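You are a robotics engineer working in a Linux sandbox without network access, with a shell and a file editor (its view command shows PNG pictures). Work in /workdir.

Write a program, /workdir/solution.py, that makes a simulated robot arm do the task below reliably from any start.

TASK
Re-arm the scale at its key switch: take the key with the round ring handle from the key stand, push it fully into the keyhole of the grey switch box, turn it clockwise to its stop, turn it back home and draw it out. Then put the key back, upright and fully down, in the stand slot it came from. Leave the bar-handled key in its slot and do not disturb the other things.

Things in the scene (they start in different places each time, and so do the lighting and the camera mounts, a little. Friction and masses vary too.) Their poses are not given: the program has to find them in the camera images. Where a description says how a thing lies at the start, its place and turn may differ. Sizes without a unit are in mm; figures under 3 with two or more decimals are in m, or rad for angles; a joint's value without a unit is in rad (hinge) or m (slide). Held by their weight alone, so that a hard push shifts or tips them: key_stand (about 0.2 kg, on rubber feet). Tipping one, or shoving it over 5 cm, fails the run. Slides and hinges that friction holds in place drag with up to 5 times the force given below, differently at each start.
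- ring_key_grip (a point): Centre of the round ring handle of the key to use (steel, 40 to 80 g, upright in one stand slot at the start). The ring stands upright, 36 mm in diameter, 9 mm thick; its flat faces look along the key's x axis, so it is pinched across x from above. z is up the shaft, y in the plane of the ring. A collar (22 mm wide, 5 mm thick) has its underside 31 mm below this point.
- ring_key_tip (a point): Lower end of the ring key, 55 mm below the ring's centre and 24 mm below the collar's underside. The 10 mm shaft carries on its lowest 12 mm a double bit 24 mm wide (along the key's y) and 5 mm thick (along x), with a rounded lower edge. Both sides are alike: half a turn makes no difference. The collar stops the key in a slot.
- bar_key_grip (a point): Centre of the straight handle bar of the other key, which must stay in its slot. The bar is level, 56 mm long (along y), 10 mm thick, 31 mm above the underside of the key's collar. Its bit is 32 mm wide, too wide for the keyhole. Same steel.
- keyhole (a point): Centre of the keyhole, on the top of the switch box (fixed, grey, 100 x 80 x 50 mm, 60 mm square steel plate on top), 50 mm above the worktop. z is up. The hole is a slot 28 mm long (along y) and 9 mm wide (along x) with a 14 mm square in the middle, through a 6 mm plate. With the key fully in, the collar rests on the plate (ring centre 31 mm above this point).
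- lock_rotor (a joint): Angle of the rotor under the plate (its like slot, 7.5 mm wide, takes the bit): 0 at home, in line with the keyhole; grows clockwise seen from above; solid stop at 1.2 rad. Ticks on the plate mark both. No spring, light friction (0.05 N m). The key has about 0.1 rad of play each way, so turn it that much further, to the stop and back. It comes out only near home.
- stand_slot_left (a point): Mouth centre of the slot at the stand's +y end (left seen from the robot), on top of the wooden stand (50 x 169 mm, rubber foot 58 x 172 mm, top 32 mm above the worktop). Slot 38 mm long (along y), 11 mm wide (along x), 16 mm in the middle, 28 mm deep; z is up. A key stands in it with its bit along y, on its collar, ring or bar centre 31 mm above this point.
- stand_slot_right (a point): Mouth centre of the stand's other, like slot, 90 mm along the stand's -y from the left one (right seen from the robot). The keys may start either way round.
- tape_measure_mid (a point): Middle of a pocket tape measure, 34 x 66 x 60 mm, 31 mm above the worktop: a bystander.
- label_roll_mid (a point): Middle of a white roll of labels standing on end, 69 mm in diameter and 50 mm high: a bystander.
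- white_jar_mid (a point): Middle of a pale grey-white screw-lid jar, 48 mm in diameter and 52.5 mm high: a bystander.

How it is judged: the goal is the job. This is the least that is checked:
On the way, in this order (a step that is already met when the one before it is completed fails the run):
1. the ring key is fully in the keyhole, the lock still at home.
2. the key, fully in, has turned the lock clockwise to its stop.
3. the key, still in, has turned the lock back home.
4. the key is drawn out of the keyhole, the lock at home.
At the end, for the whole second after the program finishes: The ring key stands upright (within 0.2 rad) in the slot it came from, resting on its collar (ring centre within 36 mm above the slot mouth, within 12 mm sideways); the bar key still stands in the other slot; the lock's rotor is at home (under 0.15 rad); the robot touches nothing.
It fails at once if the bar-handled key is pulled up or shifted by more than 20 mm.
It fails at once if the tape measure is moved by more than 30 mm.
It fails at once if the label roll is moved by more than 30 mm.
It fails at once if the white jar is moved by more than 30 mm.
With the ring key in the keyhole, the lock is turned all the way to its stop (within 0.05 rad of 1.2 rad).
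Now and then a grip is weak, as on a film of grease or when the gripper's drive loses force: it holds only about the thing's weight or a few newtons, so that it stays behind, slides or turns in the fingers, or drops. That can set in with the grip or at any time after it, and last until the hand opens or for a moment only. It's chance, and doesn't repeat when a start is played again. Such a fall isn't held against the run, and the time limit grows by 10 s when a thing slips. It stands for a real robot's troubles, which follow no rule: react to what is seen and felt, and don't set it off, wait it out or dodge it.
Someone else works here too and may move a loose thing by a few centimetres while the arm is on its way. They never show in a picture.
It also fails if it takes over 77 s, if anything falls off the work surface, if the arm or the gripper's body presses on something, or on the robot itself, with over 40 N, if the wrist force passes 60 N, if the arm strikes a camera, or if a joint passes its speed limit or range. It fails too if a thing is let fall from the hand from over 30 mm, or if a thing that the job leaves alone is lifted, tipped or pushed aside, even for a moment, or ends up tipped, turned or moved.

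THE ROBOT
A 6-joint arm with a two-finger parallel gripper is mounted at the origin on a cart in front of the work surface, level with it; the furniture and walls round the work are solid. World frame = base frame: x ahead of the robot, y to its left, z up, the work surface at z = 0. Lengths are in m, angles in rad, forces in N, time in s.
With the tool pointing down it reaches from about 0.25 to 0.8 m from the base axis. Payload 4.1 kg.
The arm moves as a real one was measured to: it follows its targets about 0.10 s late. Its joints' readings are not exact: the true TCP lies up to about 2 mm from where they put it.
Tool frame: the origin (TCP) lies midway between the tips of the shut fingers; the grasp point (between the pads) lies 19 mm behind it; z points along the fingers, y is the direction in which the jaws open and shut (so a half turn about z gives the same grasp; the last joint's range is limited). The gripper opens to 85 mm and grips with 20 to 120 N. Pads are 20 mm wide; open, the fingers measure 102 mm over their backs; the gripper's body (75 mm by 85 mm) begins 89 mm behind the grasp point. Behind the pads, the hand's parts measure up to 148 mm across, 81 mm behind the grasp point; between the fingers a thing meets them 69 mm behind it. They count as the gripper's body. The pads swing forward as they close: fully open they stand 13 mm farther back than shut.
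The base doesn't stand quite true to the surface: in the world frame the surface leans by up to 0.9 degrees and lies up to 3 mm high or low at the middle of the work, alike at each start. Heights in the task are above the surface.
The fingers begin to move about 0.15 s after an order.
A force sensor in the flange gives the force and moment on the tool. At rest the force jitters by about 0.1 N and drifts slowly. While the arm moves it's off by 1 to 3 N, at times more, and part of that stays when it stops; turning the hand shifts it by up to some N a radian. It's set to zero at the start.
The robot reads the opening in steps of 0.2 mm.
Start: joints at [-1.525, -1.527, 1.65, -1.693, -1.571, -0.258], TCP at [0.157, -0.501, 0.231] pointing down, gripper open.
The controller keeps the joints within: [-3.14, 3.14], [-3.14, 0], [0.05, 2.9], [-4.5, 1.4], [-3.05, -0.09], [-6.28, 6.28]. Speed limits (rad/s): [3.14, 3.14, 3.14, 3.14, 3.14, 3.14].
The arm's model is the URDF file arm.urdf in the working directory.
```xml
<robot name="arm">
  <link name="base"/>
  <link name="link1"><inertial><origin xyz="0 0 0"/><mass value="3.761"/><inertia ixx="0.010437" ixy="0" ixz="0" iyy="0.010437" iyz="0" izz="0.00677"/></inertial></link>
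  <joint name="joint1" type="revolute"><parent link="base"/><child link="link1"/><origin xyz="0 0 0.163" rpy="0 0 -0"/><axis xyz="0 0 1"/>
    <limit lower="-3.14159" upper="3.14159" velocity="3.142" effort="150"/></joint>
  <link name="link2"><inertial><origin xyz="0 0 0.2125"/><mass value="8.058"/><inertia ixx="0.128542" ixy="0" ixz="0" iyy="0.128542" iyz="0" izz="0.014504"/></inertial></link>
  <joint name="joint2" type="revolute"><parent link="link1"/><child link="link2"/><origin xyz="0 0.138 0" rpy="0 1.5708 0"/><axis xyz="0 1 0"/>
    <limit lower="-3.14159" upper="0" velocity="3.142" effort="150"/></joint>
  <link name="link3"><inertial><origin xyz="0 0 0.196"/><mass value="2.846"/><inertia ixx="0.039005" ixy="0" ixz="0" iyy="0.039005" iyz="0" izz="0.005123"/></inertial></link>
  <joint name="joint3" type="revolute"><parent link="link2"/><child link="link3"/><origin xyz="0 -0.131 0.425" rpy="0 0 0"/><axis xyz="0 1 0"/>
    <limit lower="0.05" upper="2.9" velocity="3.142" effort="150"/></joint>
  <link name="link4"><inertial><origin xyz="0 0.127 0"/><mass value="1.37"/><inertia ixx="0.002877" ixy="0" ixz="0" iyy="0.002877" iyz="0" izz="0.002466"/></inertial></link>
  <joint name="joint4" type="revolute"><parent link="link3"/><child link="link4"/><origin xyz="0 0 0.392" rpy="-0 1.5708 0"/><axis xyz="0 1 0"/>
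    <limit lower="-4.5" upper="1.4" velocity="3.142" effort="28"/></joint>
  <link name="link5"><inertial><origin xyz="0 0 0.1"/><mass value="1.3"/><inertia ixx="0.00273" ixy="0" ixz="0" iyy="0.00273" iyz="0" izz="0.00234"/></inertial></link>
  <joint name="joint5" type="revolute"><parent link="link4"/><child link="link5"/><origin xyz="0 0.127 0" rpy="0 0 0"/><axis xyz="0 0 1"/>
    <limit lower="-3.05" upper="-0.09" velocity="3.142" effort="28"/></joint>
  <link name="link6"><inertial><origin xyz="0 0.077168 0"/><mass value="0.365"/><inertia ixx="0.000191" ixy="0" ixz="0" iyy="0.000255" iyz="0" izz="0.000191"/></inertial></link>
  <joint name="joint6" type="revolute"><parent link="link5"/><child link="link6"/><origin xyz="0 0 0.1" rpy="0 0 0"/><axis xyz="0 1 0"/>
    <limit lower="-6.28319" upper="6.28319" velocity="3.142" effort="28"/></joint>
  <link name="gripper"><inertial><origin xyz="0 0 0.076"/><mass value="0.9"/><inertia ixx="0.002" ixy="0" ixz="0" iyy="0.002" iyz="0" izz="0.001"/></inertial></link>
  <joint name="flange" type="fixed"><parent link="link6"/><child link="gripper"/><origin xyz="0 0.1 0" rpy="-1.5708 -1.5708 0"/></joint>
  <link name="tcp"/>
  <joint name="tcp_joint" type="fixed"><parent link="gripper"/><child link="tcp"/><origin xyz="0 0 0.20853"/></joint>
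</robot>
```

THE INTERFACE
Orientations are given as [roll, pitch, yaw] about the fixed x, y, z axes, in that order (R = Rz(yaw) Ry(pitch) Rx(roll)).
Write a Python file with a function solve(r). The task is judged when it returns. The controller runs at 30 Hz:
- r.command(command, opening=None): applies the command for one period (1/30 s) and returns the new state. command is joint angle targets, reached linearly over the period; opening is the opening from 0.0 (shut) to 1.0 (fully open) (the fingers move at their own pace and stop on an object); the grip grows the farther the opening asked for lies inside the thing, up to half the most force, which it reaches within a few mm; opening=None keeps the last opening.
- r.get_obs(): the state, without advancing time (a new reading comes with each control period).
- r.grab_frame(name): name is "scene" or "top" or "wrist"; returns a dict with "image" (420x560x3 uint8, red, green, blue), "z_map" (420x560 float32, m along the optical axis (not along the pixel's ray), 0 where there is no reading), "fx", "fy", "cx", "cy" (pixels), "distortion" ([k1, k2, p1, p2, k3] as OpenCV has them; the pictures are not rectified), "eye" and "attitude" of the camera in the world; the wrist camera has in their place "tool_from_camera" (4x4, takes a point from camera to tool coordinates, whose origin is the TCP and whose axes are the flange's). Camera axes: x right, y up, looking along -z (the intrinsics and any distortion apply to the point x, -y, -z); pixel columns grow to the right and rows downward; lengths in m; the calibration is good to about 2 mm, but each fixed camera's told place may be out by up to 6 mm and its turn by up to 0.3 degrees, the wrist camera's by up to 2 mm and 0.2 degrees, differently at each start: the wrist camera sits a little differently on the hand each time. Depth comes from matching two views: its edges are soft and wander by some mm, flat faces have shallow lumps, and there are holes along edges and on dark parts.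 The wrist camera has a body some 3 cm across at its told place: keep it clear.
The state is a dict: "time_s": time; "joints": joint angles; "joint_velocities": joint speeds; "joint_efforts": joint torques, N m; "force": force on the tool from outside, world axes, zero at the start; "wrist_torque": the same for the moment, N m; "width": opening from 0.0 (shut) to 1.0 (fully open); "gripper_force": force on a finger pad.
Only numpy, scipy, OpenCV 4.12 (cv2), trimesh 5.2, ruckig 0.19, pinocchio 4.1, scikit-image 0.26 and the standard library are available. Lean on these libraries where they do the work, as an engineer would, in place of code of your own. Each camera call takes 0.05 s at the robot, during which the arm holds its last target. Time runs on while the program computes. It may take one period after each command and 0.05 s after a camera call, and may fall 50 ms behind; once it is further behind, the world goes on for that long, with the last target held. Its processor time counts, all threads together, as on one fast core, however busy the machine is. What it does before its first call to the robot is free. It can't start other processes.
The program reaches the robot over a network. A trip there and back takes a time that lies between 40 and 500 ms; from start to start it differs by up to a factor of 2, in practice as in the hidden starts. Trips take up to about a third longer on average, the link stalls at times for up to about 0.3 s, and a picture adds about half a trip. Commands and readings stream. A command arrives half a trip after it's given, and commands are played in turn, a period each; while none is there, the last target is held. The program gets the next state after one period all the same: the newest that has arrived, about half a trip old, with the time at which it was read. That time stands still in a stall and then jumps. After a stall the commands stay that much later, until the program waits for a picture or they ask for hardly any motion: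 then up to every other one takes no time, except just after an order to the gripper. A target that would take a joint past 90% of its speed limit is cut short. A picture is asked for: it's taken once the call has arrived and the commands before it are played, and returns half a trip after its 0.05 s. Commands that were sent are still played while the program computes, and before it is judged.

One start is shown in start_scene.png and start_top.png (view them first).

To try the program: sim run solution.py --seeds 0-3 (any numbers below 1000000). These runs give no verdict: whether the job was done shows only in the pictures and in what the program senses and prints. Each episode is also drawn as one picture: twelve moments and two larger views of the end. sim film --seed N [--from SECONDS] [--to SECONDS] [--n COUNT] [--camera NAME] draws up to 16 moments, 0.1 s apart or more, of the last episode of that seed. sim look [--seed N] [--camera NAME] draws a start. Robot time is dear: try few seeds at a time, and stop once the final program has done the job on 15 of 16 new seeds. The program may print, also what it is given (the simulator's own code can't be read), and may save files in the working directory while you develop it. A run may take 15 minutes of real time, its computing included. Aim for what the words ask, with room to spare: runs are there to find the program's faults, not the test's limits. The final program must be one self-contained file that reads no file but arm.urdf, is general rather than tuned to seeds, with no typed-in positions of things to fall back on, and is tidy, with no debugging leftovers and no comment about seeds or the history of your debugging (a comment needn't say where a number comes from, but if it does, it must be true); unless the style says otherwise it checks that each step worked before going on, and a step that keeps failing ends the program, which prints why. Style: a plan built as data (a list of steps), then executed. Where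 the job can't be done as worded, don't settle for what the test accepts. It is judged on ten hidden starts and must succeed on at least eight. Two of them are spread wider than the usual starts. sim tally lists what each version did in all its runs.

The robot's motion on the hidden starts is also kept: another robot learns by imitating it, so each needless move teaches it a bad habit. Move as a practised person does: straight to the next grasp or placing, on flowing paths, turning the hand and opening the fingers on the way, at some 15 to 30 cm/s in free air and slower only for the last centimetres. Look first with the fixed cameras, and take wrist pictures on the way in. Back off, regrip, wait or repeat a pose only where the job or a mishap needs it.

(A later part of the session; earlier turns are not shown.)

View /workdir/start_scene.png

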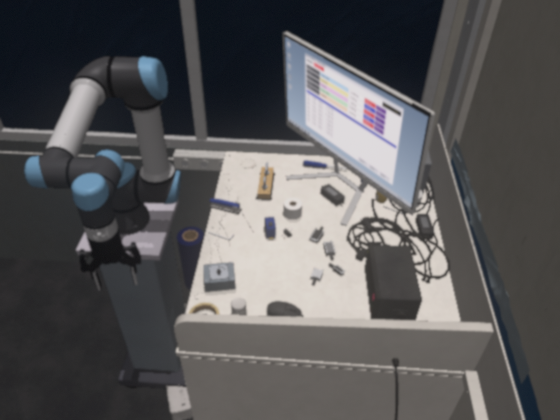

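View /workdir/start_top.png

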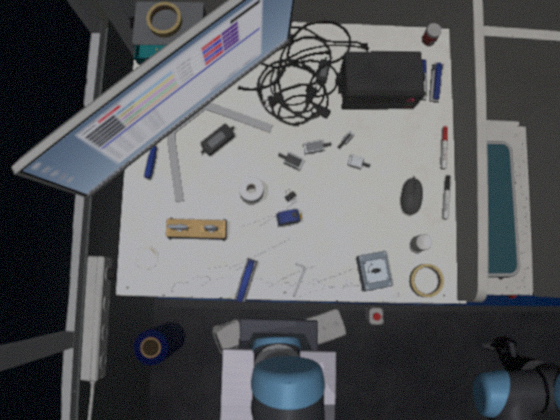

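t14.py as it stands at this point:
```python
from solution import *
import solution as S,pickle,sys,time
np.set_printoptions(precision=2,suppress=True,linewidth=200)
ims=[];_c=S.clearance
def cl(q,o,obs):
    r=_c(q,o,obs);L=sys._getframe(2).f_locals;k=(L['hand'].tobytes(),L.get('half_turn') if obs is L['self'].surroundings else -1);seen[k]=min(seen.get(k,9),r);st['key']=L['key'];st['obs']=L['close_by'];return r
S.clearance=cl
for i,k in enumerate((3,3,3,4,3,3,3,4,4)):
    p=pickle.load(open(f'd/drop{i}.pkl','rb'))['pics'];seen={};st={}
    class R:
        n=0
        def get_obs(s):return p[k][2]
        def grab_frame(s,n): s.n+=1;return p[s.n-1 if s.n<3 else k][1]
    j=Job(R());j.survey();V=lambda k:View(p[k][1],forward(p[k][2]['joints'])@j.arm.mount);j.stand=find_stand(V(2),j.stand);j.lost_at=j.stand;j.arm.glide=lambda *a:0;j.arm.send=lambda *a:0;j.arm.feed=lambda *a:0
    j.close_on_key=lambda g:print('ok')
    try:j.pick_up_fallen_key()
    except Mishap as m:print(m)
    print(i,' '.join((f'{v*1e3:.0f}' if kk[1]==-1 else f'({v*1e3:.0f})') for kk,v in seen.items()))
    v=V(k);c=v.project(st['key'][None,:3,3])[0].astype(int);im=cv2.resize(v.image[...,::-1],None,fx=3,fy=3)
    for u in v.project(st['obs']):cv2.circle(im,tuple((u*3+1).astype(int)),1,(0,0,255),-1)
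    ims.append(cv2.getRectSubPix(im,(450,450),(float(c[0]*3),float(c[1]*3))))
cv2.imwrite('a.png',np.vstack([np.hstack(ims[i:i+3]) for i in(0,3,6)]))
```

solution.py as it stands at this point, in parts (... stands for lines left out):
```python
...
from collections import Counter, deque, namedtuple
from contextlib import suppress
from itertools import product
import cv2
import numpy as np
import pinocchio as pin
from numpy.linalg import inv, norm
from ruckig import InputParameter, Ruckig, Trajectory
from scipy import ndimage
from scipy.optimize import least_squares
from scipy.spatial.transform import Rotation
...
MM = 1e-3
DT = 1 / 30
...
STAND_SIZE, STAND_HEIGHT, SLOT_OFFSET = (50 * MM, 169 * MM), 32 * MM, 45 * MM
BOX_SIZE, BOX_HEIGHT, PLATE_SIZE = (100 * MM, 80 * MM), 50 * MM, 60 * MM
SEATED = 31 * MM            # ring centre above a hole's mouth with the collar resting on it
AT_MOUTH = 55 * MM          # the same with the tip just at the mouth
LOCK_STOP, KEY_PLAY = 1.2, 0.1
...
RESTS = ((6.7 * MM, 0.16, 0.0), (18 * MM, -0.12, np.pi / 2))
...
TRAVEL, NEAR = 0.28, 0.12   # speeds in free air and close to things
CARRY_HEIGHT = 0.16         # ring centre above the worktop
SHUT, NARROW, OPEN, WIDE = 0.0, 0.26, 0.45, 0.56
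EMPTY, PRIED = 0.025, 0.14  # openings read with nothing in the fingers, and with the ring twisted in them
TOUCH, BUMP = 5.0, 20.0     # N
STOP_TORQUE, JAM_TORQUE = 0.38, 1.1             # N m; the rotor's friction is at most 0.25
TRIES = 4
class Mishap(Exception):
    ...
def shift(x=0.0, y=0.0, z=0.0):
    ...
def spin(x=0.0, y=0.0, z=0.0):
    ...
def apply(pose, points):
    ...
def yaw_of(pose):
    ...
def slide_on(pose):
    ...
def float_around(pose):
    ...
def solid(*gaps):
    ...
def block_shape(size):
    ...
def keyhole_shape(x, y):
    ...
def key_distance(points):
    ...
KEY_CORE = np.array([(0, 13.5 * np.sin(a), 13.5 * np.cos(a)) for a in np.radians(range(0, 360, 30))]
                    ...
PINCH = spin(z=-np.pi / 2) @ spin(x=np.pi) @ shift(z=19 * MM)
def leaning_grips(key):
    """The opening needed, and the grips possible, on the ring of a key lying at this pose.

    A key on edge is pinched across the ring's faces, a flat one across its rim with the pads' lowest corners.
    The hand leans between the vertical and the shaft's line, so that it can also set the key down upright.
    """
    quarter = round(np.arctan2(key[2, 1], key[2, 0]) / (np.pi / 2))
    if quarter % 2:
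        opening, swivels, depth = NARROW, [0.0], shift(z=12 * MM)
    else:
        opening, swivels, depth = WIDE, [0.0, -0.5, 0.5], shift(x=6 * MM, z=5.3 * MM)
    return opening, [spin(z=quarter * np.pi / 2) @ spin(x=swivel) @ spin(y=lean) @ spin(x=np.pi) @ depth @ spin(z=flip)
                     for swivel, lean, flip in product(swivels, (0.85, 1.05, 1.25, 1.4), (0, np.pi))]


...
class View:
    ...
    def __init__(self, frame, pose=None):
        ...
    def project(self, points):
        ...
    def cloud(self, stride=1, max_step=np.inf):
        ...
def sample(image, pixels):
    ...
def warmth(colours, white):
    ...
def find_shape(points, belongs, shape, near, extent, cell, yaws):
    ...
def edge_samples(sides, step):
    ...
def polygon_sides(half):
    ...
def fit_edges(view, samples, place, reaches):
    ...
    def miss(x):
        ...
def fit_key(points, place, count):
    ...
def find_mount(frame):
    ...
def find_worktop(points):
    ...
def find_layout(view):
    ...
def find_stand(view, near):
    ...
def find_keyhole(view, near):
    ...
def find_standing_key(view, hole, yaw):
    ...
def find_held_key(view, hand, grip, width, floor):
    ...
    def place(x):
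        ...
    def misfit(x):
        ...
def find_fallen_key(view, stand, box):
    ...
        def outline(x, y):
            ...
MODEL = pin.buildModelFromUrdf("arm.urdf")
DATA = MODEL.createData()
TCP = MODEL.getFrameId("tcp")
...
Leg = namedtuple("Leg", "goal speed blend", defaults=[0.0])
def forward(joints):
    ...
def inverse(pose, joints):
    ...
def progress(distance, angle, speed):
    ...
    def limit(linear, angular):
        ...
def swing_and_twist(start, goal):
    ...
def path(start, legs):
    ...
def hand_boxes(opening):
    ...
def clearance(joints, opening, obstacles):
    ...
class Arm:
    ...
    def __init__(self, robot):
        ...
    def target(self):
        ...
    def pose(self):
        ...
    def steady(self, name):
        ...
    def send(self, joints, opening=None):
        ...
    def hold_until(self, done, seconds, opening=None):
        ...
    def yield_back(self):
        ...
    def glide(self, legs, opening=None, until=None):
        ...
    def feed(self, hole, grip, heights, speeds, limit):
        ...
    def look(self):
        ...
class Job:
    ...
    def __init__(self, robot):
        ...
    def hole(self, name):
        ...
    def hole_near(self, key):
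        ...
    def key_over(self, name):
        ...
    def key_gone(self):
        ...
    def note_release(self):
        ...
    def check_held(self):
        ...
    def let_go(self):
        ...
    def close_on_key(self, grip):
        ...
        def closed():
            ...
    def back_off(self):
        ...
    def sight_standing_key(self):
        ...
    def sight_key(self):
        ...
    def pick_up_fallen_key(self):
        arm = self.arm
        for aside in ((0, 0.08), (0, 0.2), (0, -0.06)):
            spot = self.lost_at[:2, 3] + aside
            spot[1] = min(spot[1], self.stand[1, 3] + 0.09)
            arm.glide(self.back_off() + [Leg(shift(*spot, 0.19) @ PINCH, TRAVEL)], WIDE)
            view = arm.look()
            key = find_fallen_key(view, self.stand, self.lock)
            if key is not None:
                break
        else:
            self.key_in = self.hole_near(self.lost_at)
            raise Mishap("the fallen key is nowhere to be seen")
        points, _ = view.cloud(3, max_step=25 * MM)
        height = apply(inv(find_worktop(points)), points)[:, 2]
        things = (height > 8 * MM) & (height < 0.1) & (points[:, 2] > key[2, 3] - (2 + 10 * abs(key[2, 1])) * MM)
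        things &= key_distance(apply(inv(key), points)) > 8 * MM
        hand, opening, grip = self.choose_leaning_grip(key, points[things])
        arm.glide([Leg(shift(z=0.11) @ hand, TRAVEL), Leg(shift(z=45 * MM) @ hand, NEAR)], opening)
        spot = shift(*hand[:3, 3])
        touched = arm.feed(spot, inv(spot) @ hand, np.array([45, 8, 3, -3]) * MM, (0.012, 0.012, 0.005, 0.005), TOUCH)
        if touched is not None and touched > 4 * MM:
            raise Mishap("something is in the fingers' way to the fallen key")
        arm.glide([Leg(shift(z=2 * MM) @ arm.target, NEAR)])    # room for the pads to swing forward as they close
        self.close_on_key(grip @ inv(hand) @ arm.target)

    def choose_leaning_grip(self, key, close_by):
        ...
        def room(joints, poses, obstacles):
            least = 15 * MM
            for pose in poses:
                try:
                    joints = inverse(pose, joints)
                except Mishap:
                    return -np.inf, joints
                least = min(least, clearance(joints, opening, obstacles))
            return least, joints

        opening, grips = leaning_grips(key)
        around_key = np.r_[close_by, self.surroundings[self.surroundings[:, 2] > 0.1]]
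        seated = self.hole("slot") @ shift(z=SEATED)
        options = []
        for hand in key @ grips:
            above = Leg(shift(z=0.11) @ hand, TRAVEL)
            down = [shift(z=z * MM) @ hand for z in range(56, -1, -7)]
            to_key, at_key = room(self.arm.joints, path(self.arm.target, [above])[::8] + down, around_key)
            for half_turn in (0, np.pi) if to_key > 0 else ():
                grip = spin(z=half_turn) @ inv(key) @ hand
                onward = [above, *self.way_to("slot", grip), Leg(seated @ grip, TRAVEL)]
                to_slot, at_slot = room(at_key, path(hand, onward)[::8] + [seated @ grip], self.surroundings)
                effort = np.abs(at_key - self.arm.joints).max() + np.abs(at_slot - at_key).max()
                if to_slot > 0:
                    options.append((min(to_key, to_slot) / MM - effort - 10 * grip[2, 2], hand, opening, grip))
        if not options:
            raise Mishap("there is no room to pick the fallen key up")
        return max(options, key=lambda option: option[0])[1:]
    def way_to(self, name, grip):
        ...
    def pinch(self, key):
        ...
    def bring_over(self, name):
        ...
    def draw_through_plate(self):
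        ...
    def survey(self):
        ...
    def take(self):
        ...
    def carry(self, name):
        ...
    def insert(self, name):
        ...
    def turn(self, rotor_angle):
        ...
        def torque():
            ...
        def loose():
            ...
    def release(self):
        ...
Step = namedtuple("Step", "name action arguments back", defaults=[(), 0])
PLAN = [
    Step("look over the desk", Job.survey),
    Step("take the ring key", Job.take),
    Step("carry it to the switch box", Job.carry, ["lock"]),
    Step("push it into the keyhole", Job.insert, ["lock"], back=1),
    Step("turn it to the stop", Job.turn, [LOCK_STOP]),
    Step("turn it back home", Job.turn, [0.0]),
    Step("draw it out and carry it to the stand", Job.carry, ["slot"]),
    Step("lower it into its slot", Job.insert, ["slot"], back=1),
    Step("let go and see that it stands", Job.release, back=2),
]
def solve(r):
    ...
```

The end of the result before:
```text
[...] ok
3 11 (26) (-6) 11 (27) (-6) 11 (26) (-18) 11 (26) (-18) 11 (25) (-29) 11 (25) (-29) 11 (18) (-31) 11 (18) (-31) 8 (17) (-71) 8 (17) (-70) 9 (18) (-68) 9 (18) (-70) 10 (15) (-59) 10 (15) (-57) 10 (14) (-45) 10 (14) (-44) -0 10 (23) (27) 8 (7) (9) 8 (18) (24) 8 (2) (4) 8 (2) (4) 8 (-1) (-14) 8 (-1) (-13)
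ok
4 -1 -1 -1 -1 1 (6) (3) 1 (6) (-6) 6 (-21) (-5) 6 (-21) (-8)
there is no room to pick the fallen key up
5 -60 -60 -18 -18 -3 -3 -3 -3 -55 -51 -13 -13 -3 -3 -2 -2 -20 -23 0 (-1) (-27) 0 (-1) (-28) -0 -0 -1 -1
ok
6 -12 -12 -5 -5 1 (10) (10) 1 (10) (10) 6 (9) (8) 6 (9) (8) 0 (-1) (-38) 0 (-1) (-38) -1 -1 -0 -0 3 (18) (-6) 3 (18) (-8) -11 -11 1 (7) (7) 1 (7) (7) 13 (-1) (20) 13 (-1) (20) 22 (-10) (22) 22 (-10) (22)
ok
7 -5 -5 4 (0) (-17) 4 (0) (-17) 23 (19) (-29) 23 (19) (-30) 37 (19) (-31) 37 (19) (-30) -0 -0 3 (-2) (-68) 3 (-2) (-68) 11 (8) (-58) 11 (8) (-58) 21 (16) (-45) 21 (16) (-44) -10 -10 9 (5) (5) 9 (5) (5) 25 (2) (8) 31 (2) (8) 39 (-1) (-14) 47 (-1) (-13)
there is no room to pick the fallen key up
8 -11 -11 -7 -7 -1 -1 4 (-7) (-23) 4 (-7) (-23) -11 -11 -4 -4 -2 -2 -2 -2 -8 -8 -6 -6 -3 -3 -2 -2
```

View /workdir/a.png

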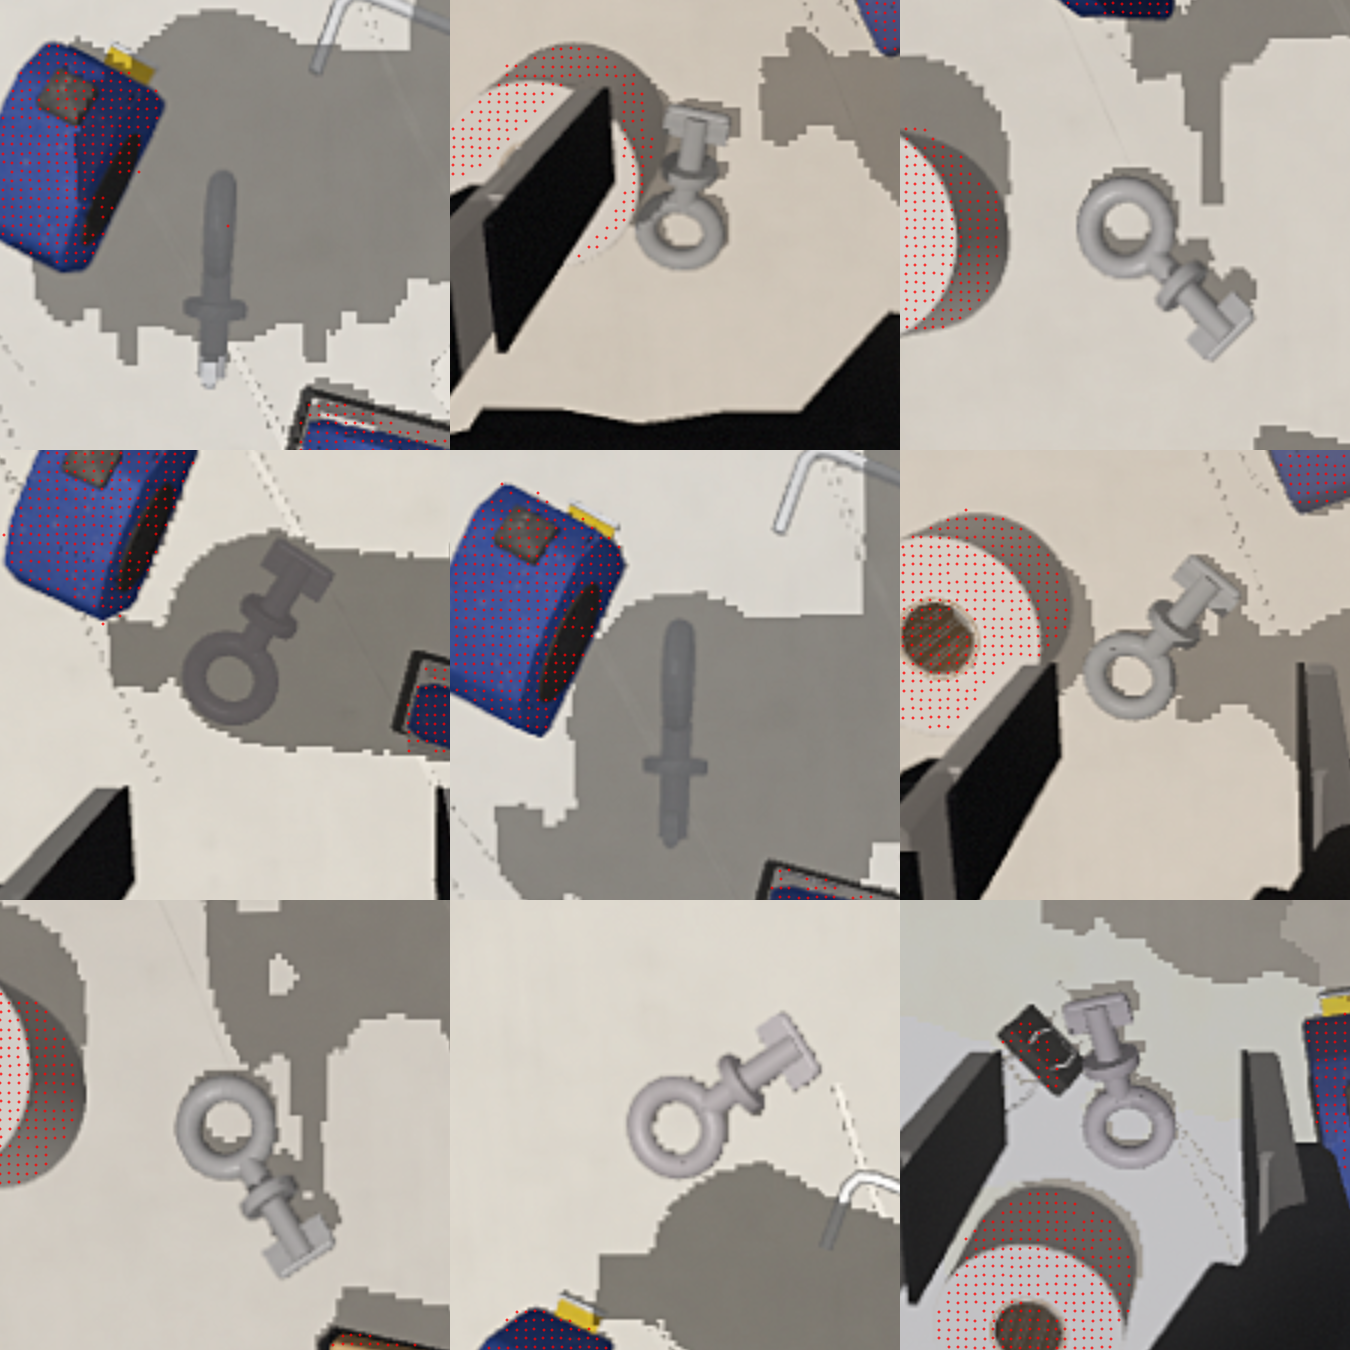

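```bash
cd /workdir; export OMP_NUM_THREADS=1 OPENBLAS_NUM_THREADS=1; python3 - <<'E'
s=open('solution.py').read()
def rep(a,b):
    global s
    assert s.count(a)==1,a
    s=s.replace(a,b)
rep("things &= key_distance(apply(inv(key), points)) > 8 * MM","things &= (key_distance(apply(inv(key), points)) > 8 * MM) & (norm(points - key[:3, 3], axis=1) > 22 * MM)")
rep("[0.0, -0.5, 0.5]","[0.0, -0.25, 0.25, -0.5, 0.5]")
rep("grip[2, 2], hand, opening, grip))\n","grip[2, 2], hand, opening, grip))\n            if sum(option[0] > 10 for option in options) >= 2:\n                break\n")
rep("((0, 0.08), (0, 0.2), (0, -0.06))","((0, 0.12), (0, 0.26), (0, -0.04))")
rep("self.stand[1, 3] + 0.09","self.stand[1, 3] + SLOT_OFFSET")
open('solution.py','w').write(s)
E
python3 t14.py | grep -v '^[0-9]'; (cat solution.py dbg.py inj.py; echo "CASES={37746:(2,38,.14,8),37719:(2,45,.14,8),36379:(2,25,.14,8),37898:(6,60,.14,8),37934:(2,70,.14,8)}"; cat rec.py) > dev.py; sim run dev.py --seeds 0-3
```

```text
ok
ok
ok
ok
ok
there is no room to pick the fallen key up
ok
ok
ok
seed 0: ran (28.51 s, 1.4 s of it while the program computed)
  peaks (forces smoothed over 0.04 s; joint_speed as a share of its limit): {'wrist_N': 34.42, 'joint_speed': 0.35}
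  printed:
    CASE (2, 38, 0.14, 8)
    [survey 0.0s w=85.0 g=0 Tz=0.00  ] standing [442.6 262.4  32.8] (array([0.9, 0.2]), 0.0) [take 5.9s w=6.2 g=62 Tz=-0.00 h=31.0 yaw=-0.00 ] 8.0 s, 'carry it to the switch box': the key slipped out of the fingers
    fallen (array([435.8,  10.5,  21.5]), array([ 1.6, -9.8,  1.3]), array([-0.2,  1.3,  9.9]))
    held [ 1.   0.   1.2 22.3  0.  29.4] 26.1 s, 'carry it to the switch box': the key's tip did not enter the hole
    26.4 s, 'carry it to the switch box': the hand met something on its way
    26.9 s, 'carry it to the switch box': the hand met something on its way
    Giving up: 'carry it to the switch box' failed 4 times.
    d/r_37746.pkl
seed 1: ran (15.14 s, 3.7 s of it while the program computed)
  peaks (forces smoothed over 0.04 s; joint_speed as a share of its limit): {'wrist_N': 3.23, 'joint_speed': 0.32}
  printed:
    CASE (2, 45, 0.14, 8)
    [survey 0.0s w=85.0 g=0 Tz=0.00  ] standing [445.3 276.2  30.4] (array([0.1, 0.9]), 0.0) [take 6.0s w=6.2 g=63 Tz=-0.02 h=31.0 yaw=-0.00 ] 8.2 s, 'carry it to the switch box': the key slipped out of the fingers
    fallen (array([557.3, 134.6,   4.9]), array([ 6.7,  7.2, -1.6]), array([-7.3,  6.8,  0. ]))
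    9.7 s, 'carry it to the switch box': there is no room to pick the fallen key up
    fallen (array([557. , 134.3,   4.8]), array([ 6.6,  7.3, -1.7]), array([-7.4,  6.7,  0. ]))
    11.2 s, 'carry it to the switch box': there is no room to pick the fallen key up
    fallen (array([557. , 134.3,   5.1]), array([ 6.6,  7.3, -1.6]), array([-7.4,  6.7, -0. ]))
    12.7 s, 'carry it to the switch box': there is no room to pick the fallen key up
    Giving up: 'carry it to the switch box' failed 4 times.
    d/r_37719.pkl
seed 2: ran (29.2 s, 1.91 s of it while the program computed)
  peaks (forces smoothed over 0.04 s; joint_speed as a share of its limit): {'wrist_N': 28.02, 'joint_speed': 0.34}
  printed:
    CASE (2, 25, 0.14, 8)
    [survey 0.0s w=85.0 g=0 Tz=0.00  ] standing [451.7 244.8  29.9] (array([0.1, 1.3]), -0.0) [take 6.1s w=6.4 g=63 Tz=0.01 h=31.0 yaw=-0.00 ] 7.8 s, 'carry it to the switch box': the key slipped out of the fingers
    fallen (array([417.9, 128.5,   5.2]), array([-1.9, -9.7, -1.4]), array([ 9.8, -1.9, -0. ]))
    17.3 s, 'carry it to the switch box': the hand met something on its way
    17.8 s, 'carry it to the switch box': the hand met something on its way
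    fallen (array([418. , 127.8,   5.7]), array([-1.6, -9.8, -1.4]), array([ 9.9, -1.6,  0. ]))
    27.8 s, 'carry it to the switch box': the hand met something on its way
    Giving up: 'carry it to the switch box' failed 4 times.
    d/r_36379.pkl
seed 3: ran (40.85 s, 1.61 s of it while the program computed)
  peaks (forces smoothed over 0.04 s; joint_speed as a share of its limit): {'wrist_N': 13.72, 'joint_speed': 0.48}
  printed:
    CASE (6, 60, 0.14, 8)
    [survey 0.0s w=85.0 g=0 Tz=0.01  ] standing [478.1 237.9  30.8] (array([0.5, 1.1]), 0.0) [take 5.9s w=6.2 g=63 Tz=0.01 h=31.0 yaw=0.00 ] held [ 0.  -0.   0.3  0.   0.   0.3] [carry 9.1s w=6.2 g=62 Tz=0.00  ] [insert 12.3s w=6.2 g=63 Tz=-0.01 h=31.8 yaw=0.00 ] [turn 14.1s w=6.2 g=63 Tz=0.53 h=31.8 yaw=-1.38 ] [turn 16.1s w=6.2 g=63 Tz=-0.55 h=31.8 yaw=0.18 ] 18.9 s, 'draw it out and carry it to the stand': the key slipped out of the fingers
    fallen (array([426.1, -63.1,   8.9]), array([ 6.1,  7.8, -1.6]), array([-7.9,  6.1,  0. ]))
    held [ 2.  -0.2  2.3  1.9  1.7  2.5] standing [478.3 238.9  30.9] (array([1.4, 0.8]), 0.0) [carry 38.8s w=44.1 g=0 Tz=0.01  ] [insert 38.8s w=44.1 g=0 Tz=0.01  ] standing [478.3 238.9  30.9] (array([1.3, 1.1]), 0.0) [release 39.3s w=44.1 g=0 Tz=0.00  ] Done: the lock was turned to its stop and back, and the ring key stands in its slot.
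    d/r_37898.pkl
seed 0 drawn, picture: /workdir/pics/film_43_0.png
seed 1 drawn, picture: /workdir/pics/film_43_1.png
seed 2 drawn, picture: /workdir/pics/film_43_2.png
seed 3 drawn, picture: /workdir/pics/film_43_3.png
4 run
```

```bash
cd /workdir; export OMP_NUM_THREADS=1; cp d/r_37746.pkl d/g0.pkl; cp d/r_36379.pkl d/g2.pkl; python3 - <<'E'
from solution import *
import pickle
np.set_printoptions(precision=1,suppress=True)
for n,a,b in(('g0',25.3,27),('g2',15,18.0)):
  for q,op,o in pickle.load(open(f'd/{n}.pkl','rb'))['log'][::3]:
    if a<o['time_s']<b:print(f"{o['time_s']:.2f}",forward(o['joints'])[:3,3]*1e3,round(forward(q)[2,3]*1e3,1),forward(q)[2,:3]*100,o['force'],round(o['width']*85,1),round(o['gripper_force']))
p=pickle.load(open('d/g0.pkl','rb'))['pics'];p2=pickle.load(open('d/g2.pkl','rb'))['pics']
cv2.imwrite('a.png',np.vstack([cv2.resize(np.hstack([p[4][1]['image'],p2[3][1]['image']])[...,::-1],(1200,450)),cv2.imread('pics/film_43_0.png')[675:],cv2.imread('pics/film_43_2.png')[675:]]))
E
```

View /workdir/a.png

```text
25.35 [442.1 268.8  79. ] 76.0 [ 55.3  -1.  -83.3] [-3.4 -8.3 -2.7] 5.6 61
25.46 [442.1 268.8  77.9] 74.9 [ 55.3  -1.  -83.3] [-3.2 -8.2 -2.9] 5.6 61
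25.56 [442.1 268.8  76.7] 73.8 [ 55.3  -1.  -83.3] [-3.1 -8.2 -2.8] 5.6 61
25.66 [442.1 268.8  75.7] 72.6 [ 55.3  -1.  -83.3] [-2.9 -8.1 -2.7] 5.6 61
25.76 [442.1 268.7  74.6] 70.8 [ 55.3  -1.  -83.3] [-2.9 -8.1 -2. ] 5.6 61
25.78 [442.1 268.7  74.3] 68.8 [ 55.3  -1.  -83.3] [-2.8 -8.  -2.2] 5.6 61
25.78 [442.1 268.7  74.3] 68.1 [ 55.3  -1.  -83.3] [-2.8 -8.  -2.2] 5.6 61
26.06 [442.1 268.8  71. ] 66.8 [ 55.3  -1.  -83.3] [-3.8 -8.4  2.1] 5.6 61
26.16 [442.3 269.1  70.2] 70.9 [ 55.3  -1.  -83.3] [-5.9 -8.4 12.9] 5.6 62
26.25 [442.7 269.4  69.6] 72.3 [ 55.3  -1.  -83.3] [-9.  -8.7 25.5] 5.6 63
26.36 [442.7 269.4  69.7] 69.6 [ 55.5  -0.8 -83.2] [ -6.9 -10.7  12.8] 5.6 62
26.46 [442.3 268.9  71.3] 70.8 [ 55.3  -0.9 -83.3] [-3.4 -8.6 -1.6] 5.6 61
26.56 [442.8 269.4  70.5] 70.8 [ 55.3  -0.9 -83.3] [-4.1 -8.7  7.2] 5.6 62
26.66 [442.7 269.1  71. ] 70.8 [ 55.3  -0.9 -83.3] [-2.2 -7.9  0.4] 5.6 61
26.76 [442.6 269.   71.1] 70.8 [ 55.3  -0.9 -83.3] [-2.5 -8.5 -0.5] 5.6 61
26.86 [442.5 269.   71.1] 70.8 [ 55.3  -0.9 -83.3] [-2.7 -8.2  0. ] 5.6 61
26.92 [442.5 269.   71.1] 70.8 [ 55.3  -0.9 -83.3] [-2.7 -8.3 -0. ] 5.6 61
15.04 [419.3 136.1  16.8] 15.0 [-44.6  -0.  -89.5] [-0.6 -0.7  0.1] 47.5 0
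15.13 [419.3 136.1  15.7] 13.8 [-44.6  -0.  -89.5] [-0.7 -0.7  0.2] 47.5 0
15.23 [419.4 136.1  14.5] 12.6 [-44.6   0.  -89.5] [-0.4 -0.8  0.1] 47.5 0
15.33 [419.4 136.1  13.3] 11.4 [-44.6   0.  -89.5] [-0.6 -0.3  0.1] 47.5 0
15.43 [419.3 136.1  12.1] 10.2 [-44.6  -0.  -89.5] [-0.2 -0.7  0.3] 47.5 0
15.54 [419.3 136.1  10.8] 9.2 [-44.6  -0.  -89.5] [-0.7 -0.5  0.1] 47.5 0
15.64 [419.3 136.1   9.8] 8.3 [-44.6  -0.  -89.5] [-0.5 -0.6  0.3] 47.5 0
15.73 [419.4 136.1   8.9] 7.5 [-44.6  -0.  -89.5] [-0.3 -0.8  0.4] 47.5 0
15.84 [419.3 136.1   8. ] 6.9 [-44.6  -0.  -89.5] [-0.6 -0.5  0.1] 47.5 0
15.93 [419.3 136.1   7.3] 6.3 [-44.6   0.  -89.5] [-0.5 -0.2  0.2] 47.5 0
16.04 [419.3 136.1   6.6] 5.8 [-44.6  -0.  -89.5] [-0.7 -0.7  0.3] 47.5 0
16.14 [419.3 136.1   6.1] 5.3 [-44.6  -0.  -89.5] [-0.5 -0.5  0.3] 47.5 0
16.24 [419.3 136.1   5.6] 4.8 [-44.6  -0.  -89.5] [-0.1 -0.8  0. ] 47.5 0
16.33 [419.4 136.1   5.1] 4.3 [-44.6   0.  -89.5] [-0.3 -0.5  0.2] 47.5 0
16.43 [419.3 136.1   4.6] 3.8 [-44.6  -0.  -89.5] [-0.2 -0.8 -0.1] 47.5 0
16.54 [419.3 136.1   4.1] 3.3 [-44.6  -0.  -89.5] [-0.3 -1.   0. ] 47.5 0
16.64 [419.3 136.1   3.6] 2.8 [-44.6  -0.  -89.5] [-0.3 -0.7 -0. ] 47.5 0
16.73 [419.4 136.1   3.2] 2.3 [-44.6   0.  -89.5] [-0.5 -0.9 -0.3] 47.5 0
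16.79 [419.4 136.1   2.8] 1.8 [-44.6  -0.  -89.5] [-0.4 -1.1  0.9] 47.5 1
16.93 [419.5 136.1   2.4] 1.3 [-44.6  -0.  -89.5] [-5.6 -3.2 11.8] 47.5 6
17.04 [419.6 136.1   2.4] 2.6 [-44.6  -0.  -89.5] [-6.4 -3.6 13.7] 47.5 7
17.14 [419.7 136.1   2.2] 3.9 [-44.6  -0.  -89.5] [-10.8  -5.3  23.7] 47.7 12
17.19 [419.7 136.1   2.2] 2.2 [-44.6  -0.1 -89.5] [-12.4  -6.2  25.8] 47.7 13
17.34 [419.5 136.1   3.2] 2.9 [-44.6  -0.1 -89.5] [-0.7 -0.4  0.3] 47.5 0
17.44 [419.7 136.1   2.6] 2.9 [-44.6  -0.1 -89.5] [-1.6 -1.9  4.3] 47.5 3
17.53 [419.6 136.1   2.8] 2.9 [-44.6  -0.1 -89.5] [-0.2 -0.9 -0. ] 47.5 0
17.64 [419.6 136.1   3. ] 2.9 [-44.6  -0.1 -89.5] [-0.4 -0.9 -0.4] 47.5 0
17.74 [419.5 136.1   3. ] 2.9 [-44.6  -0.1 -89.5] [-0.  -1.  -0.2] 47.5 0
17.84 [419.5 136.2   2.9] 2.9 [-44.6  -0.1 -89.5] [-0.2 -0.7 -0.3] 47.5 0
17.94 [419.6 136.1   3. ] 3.6 [-44.6  -0.1 -89.5] [-0.2 -0.8 -0.3] 47.5 0
```

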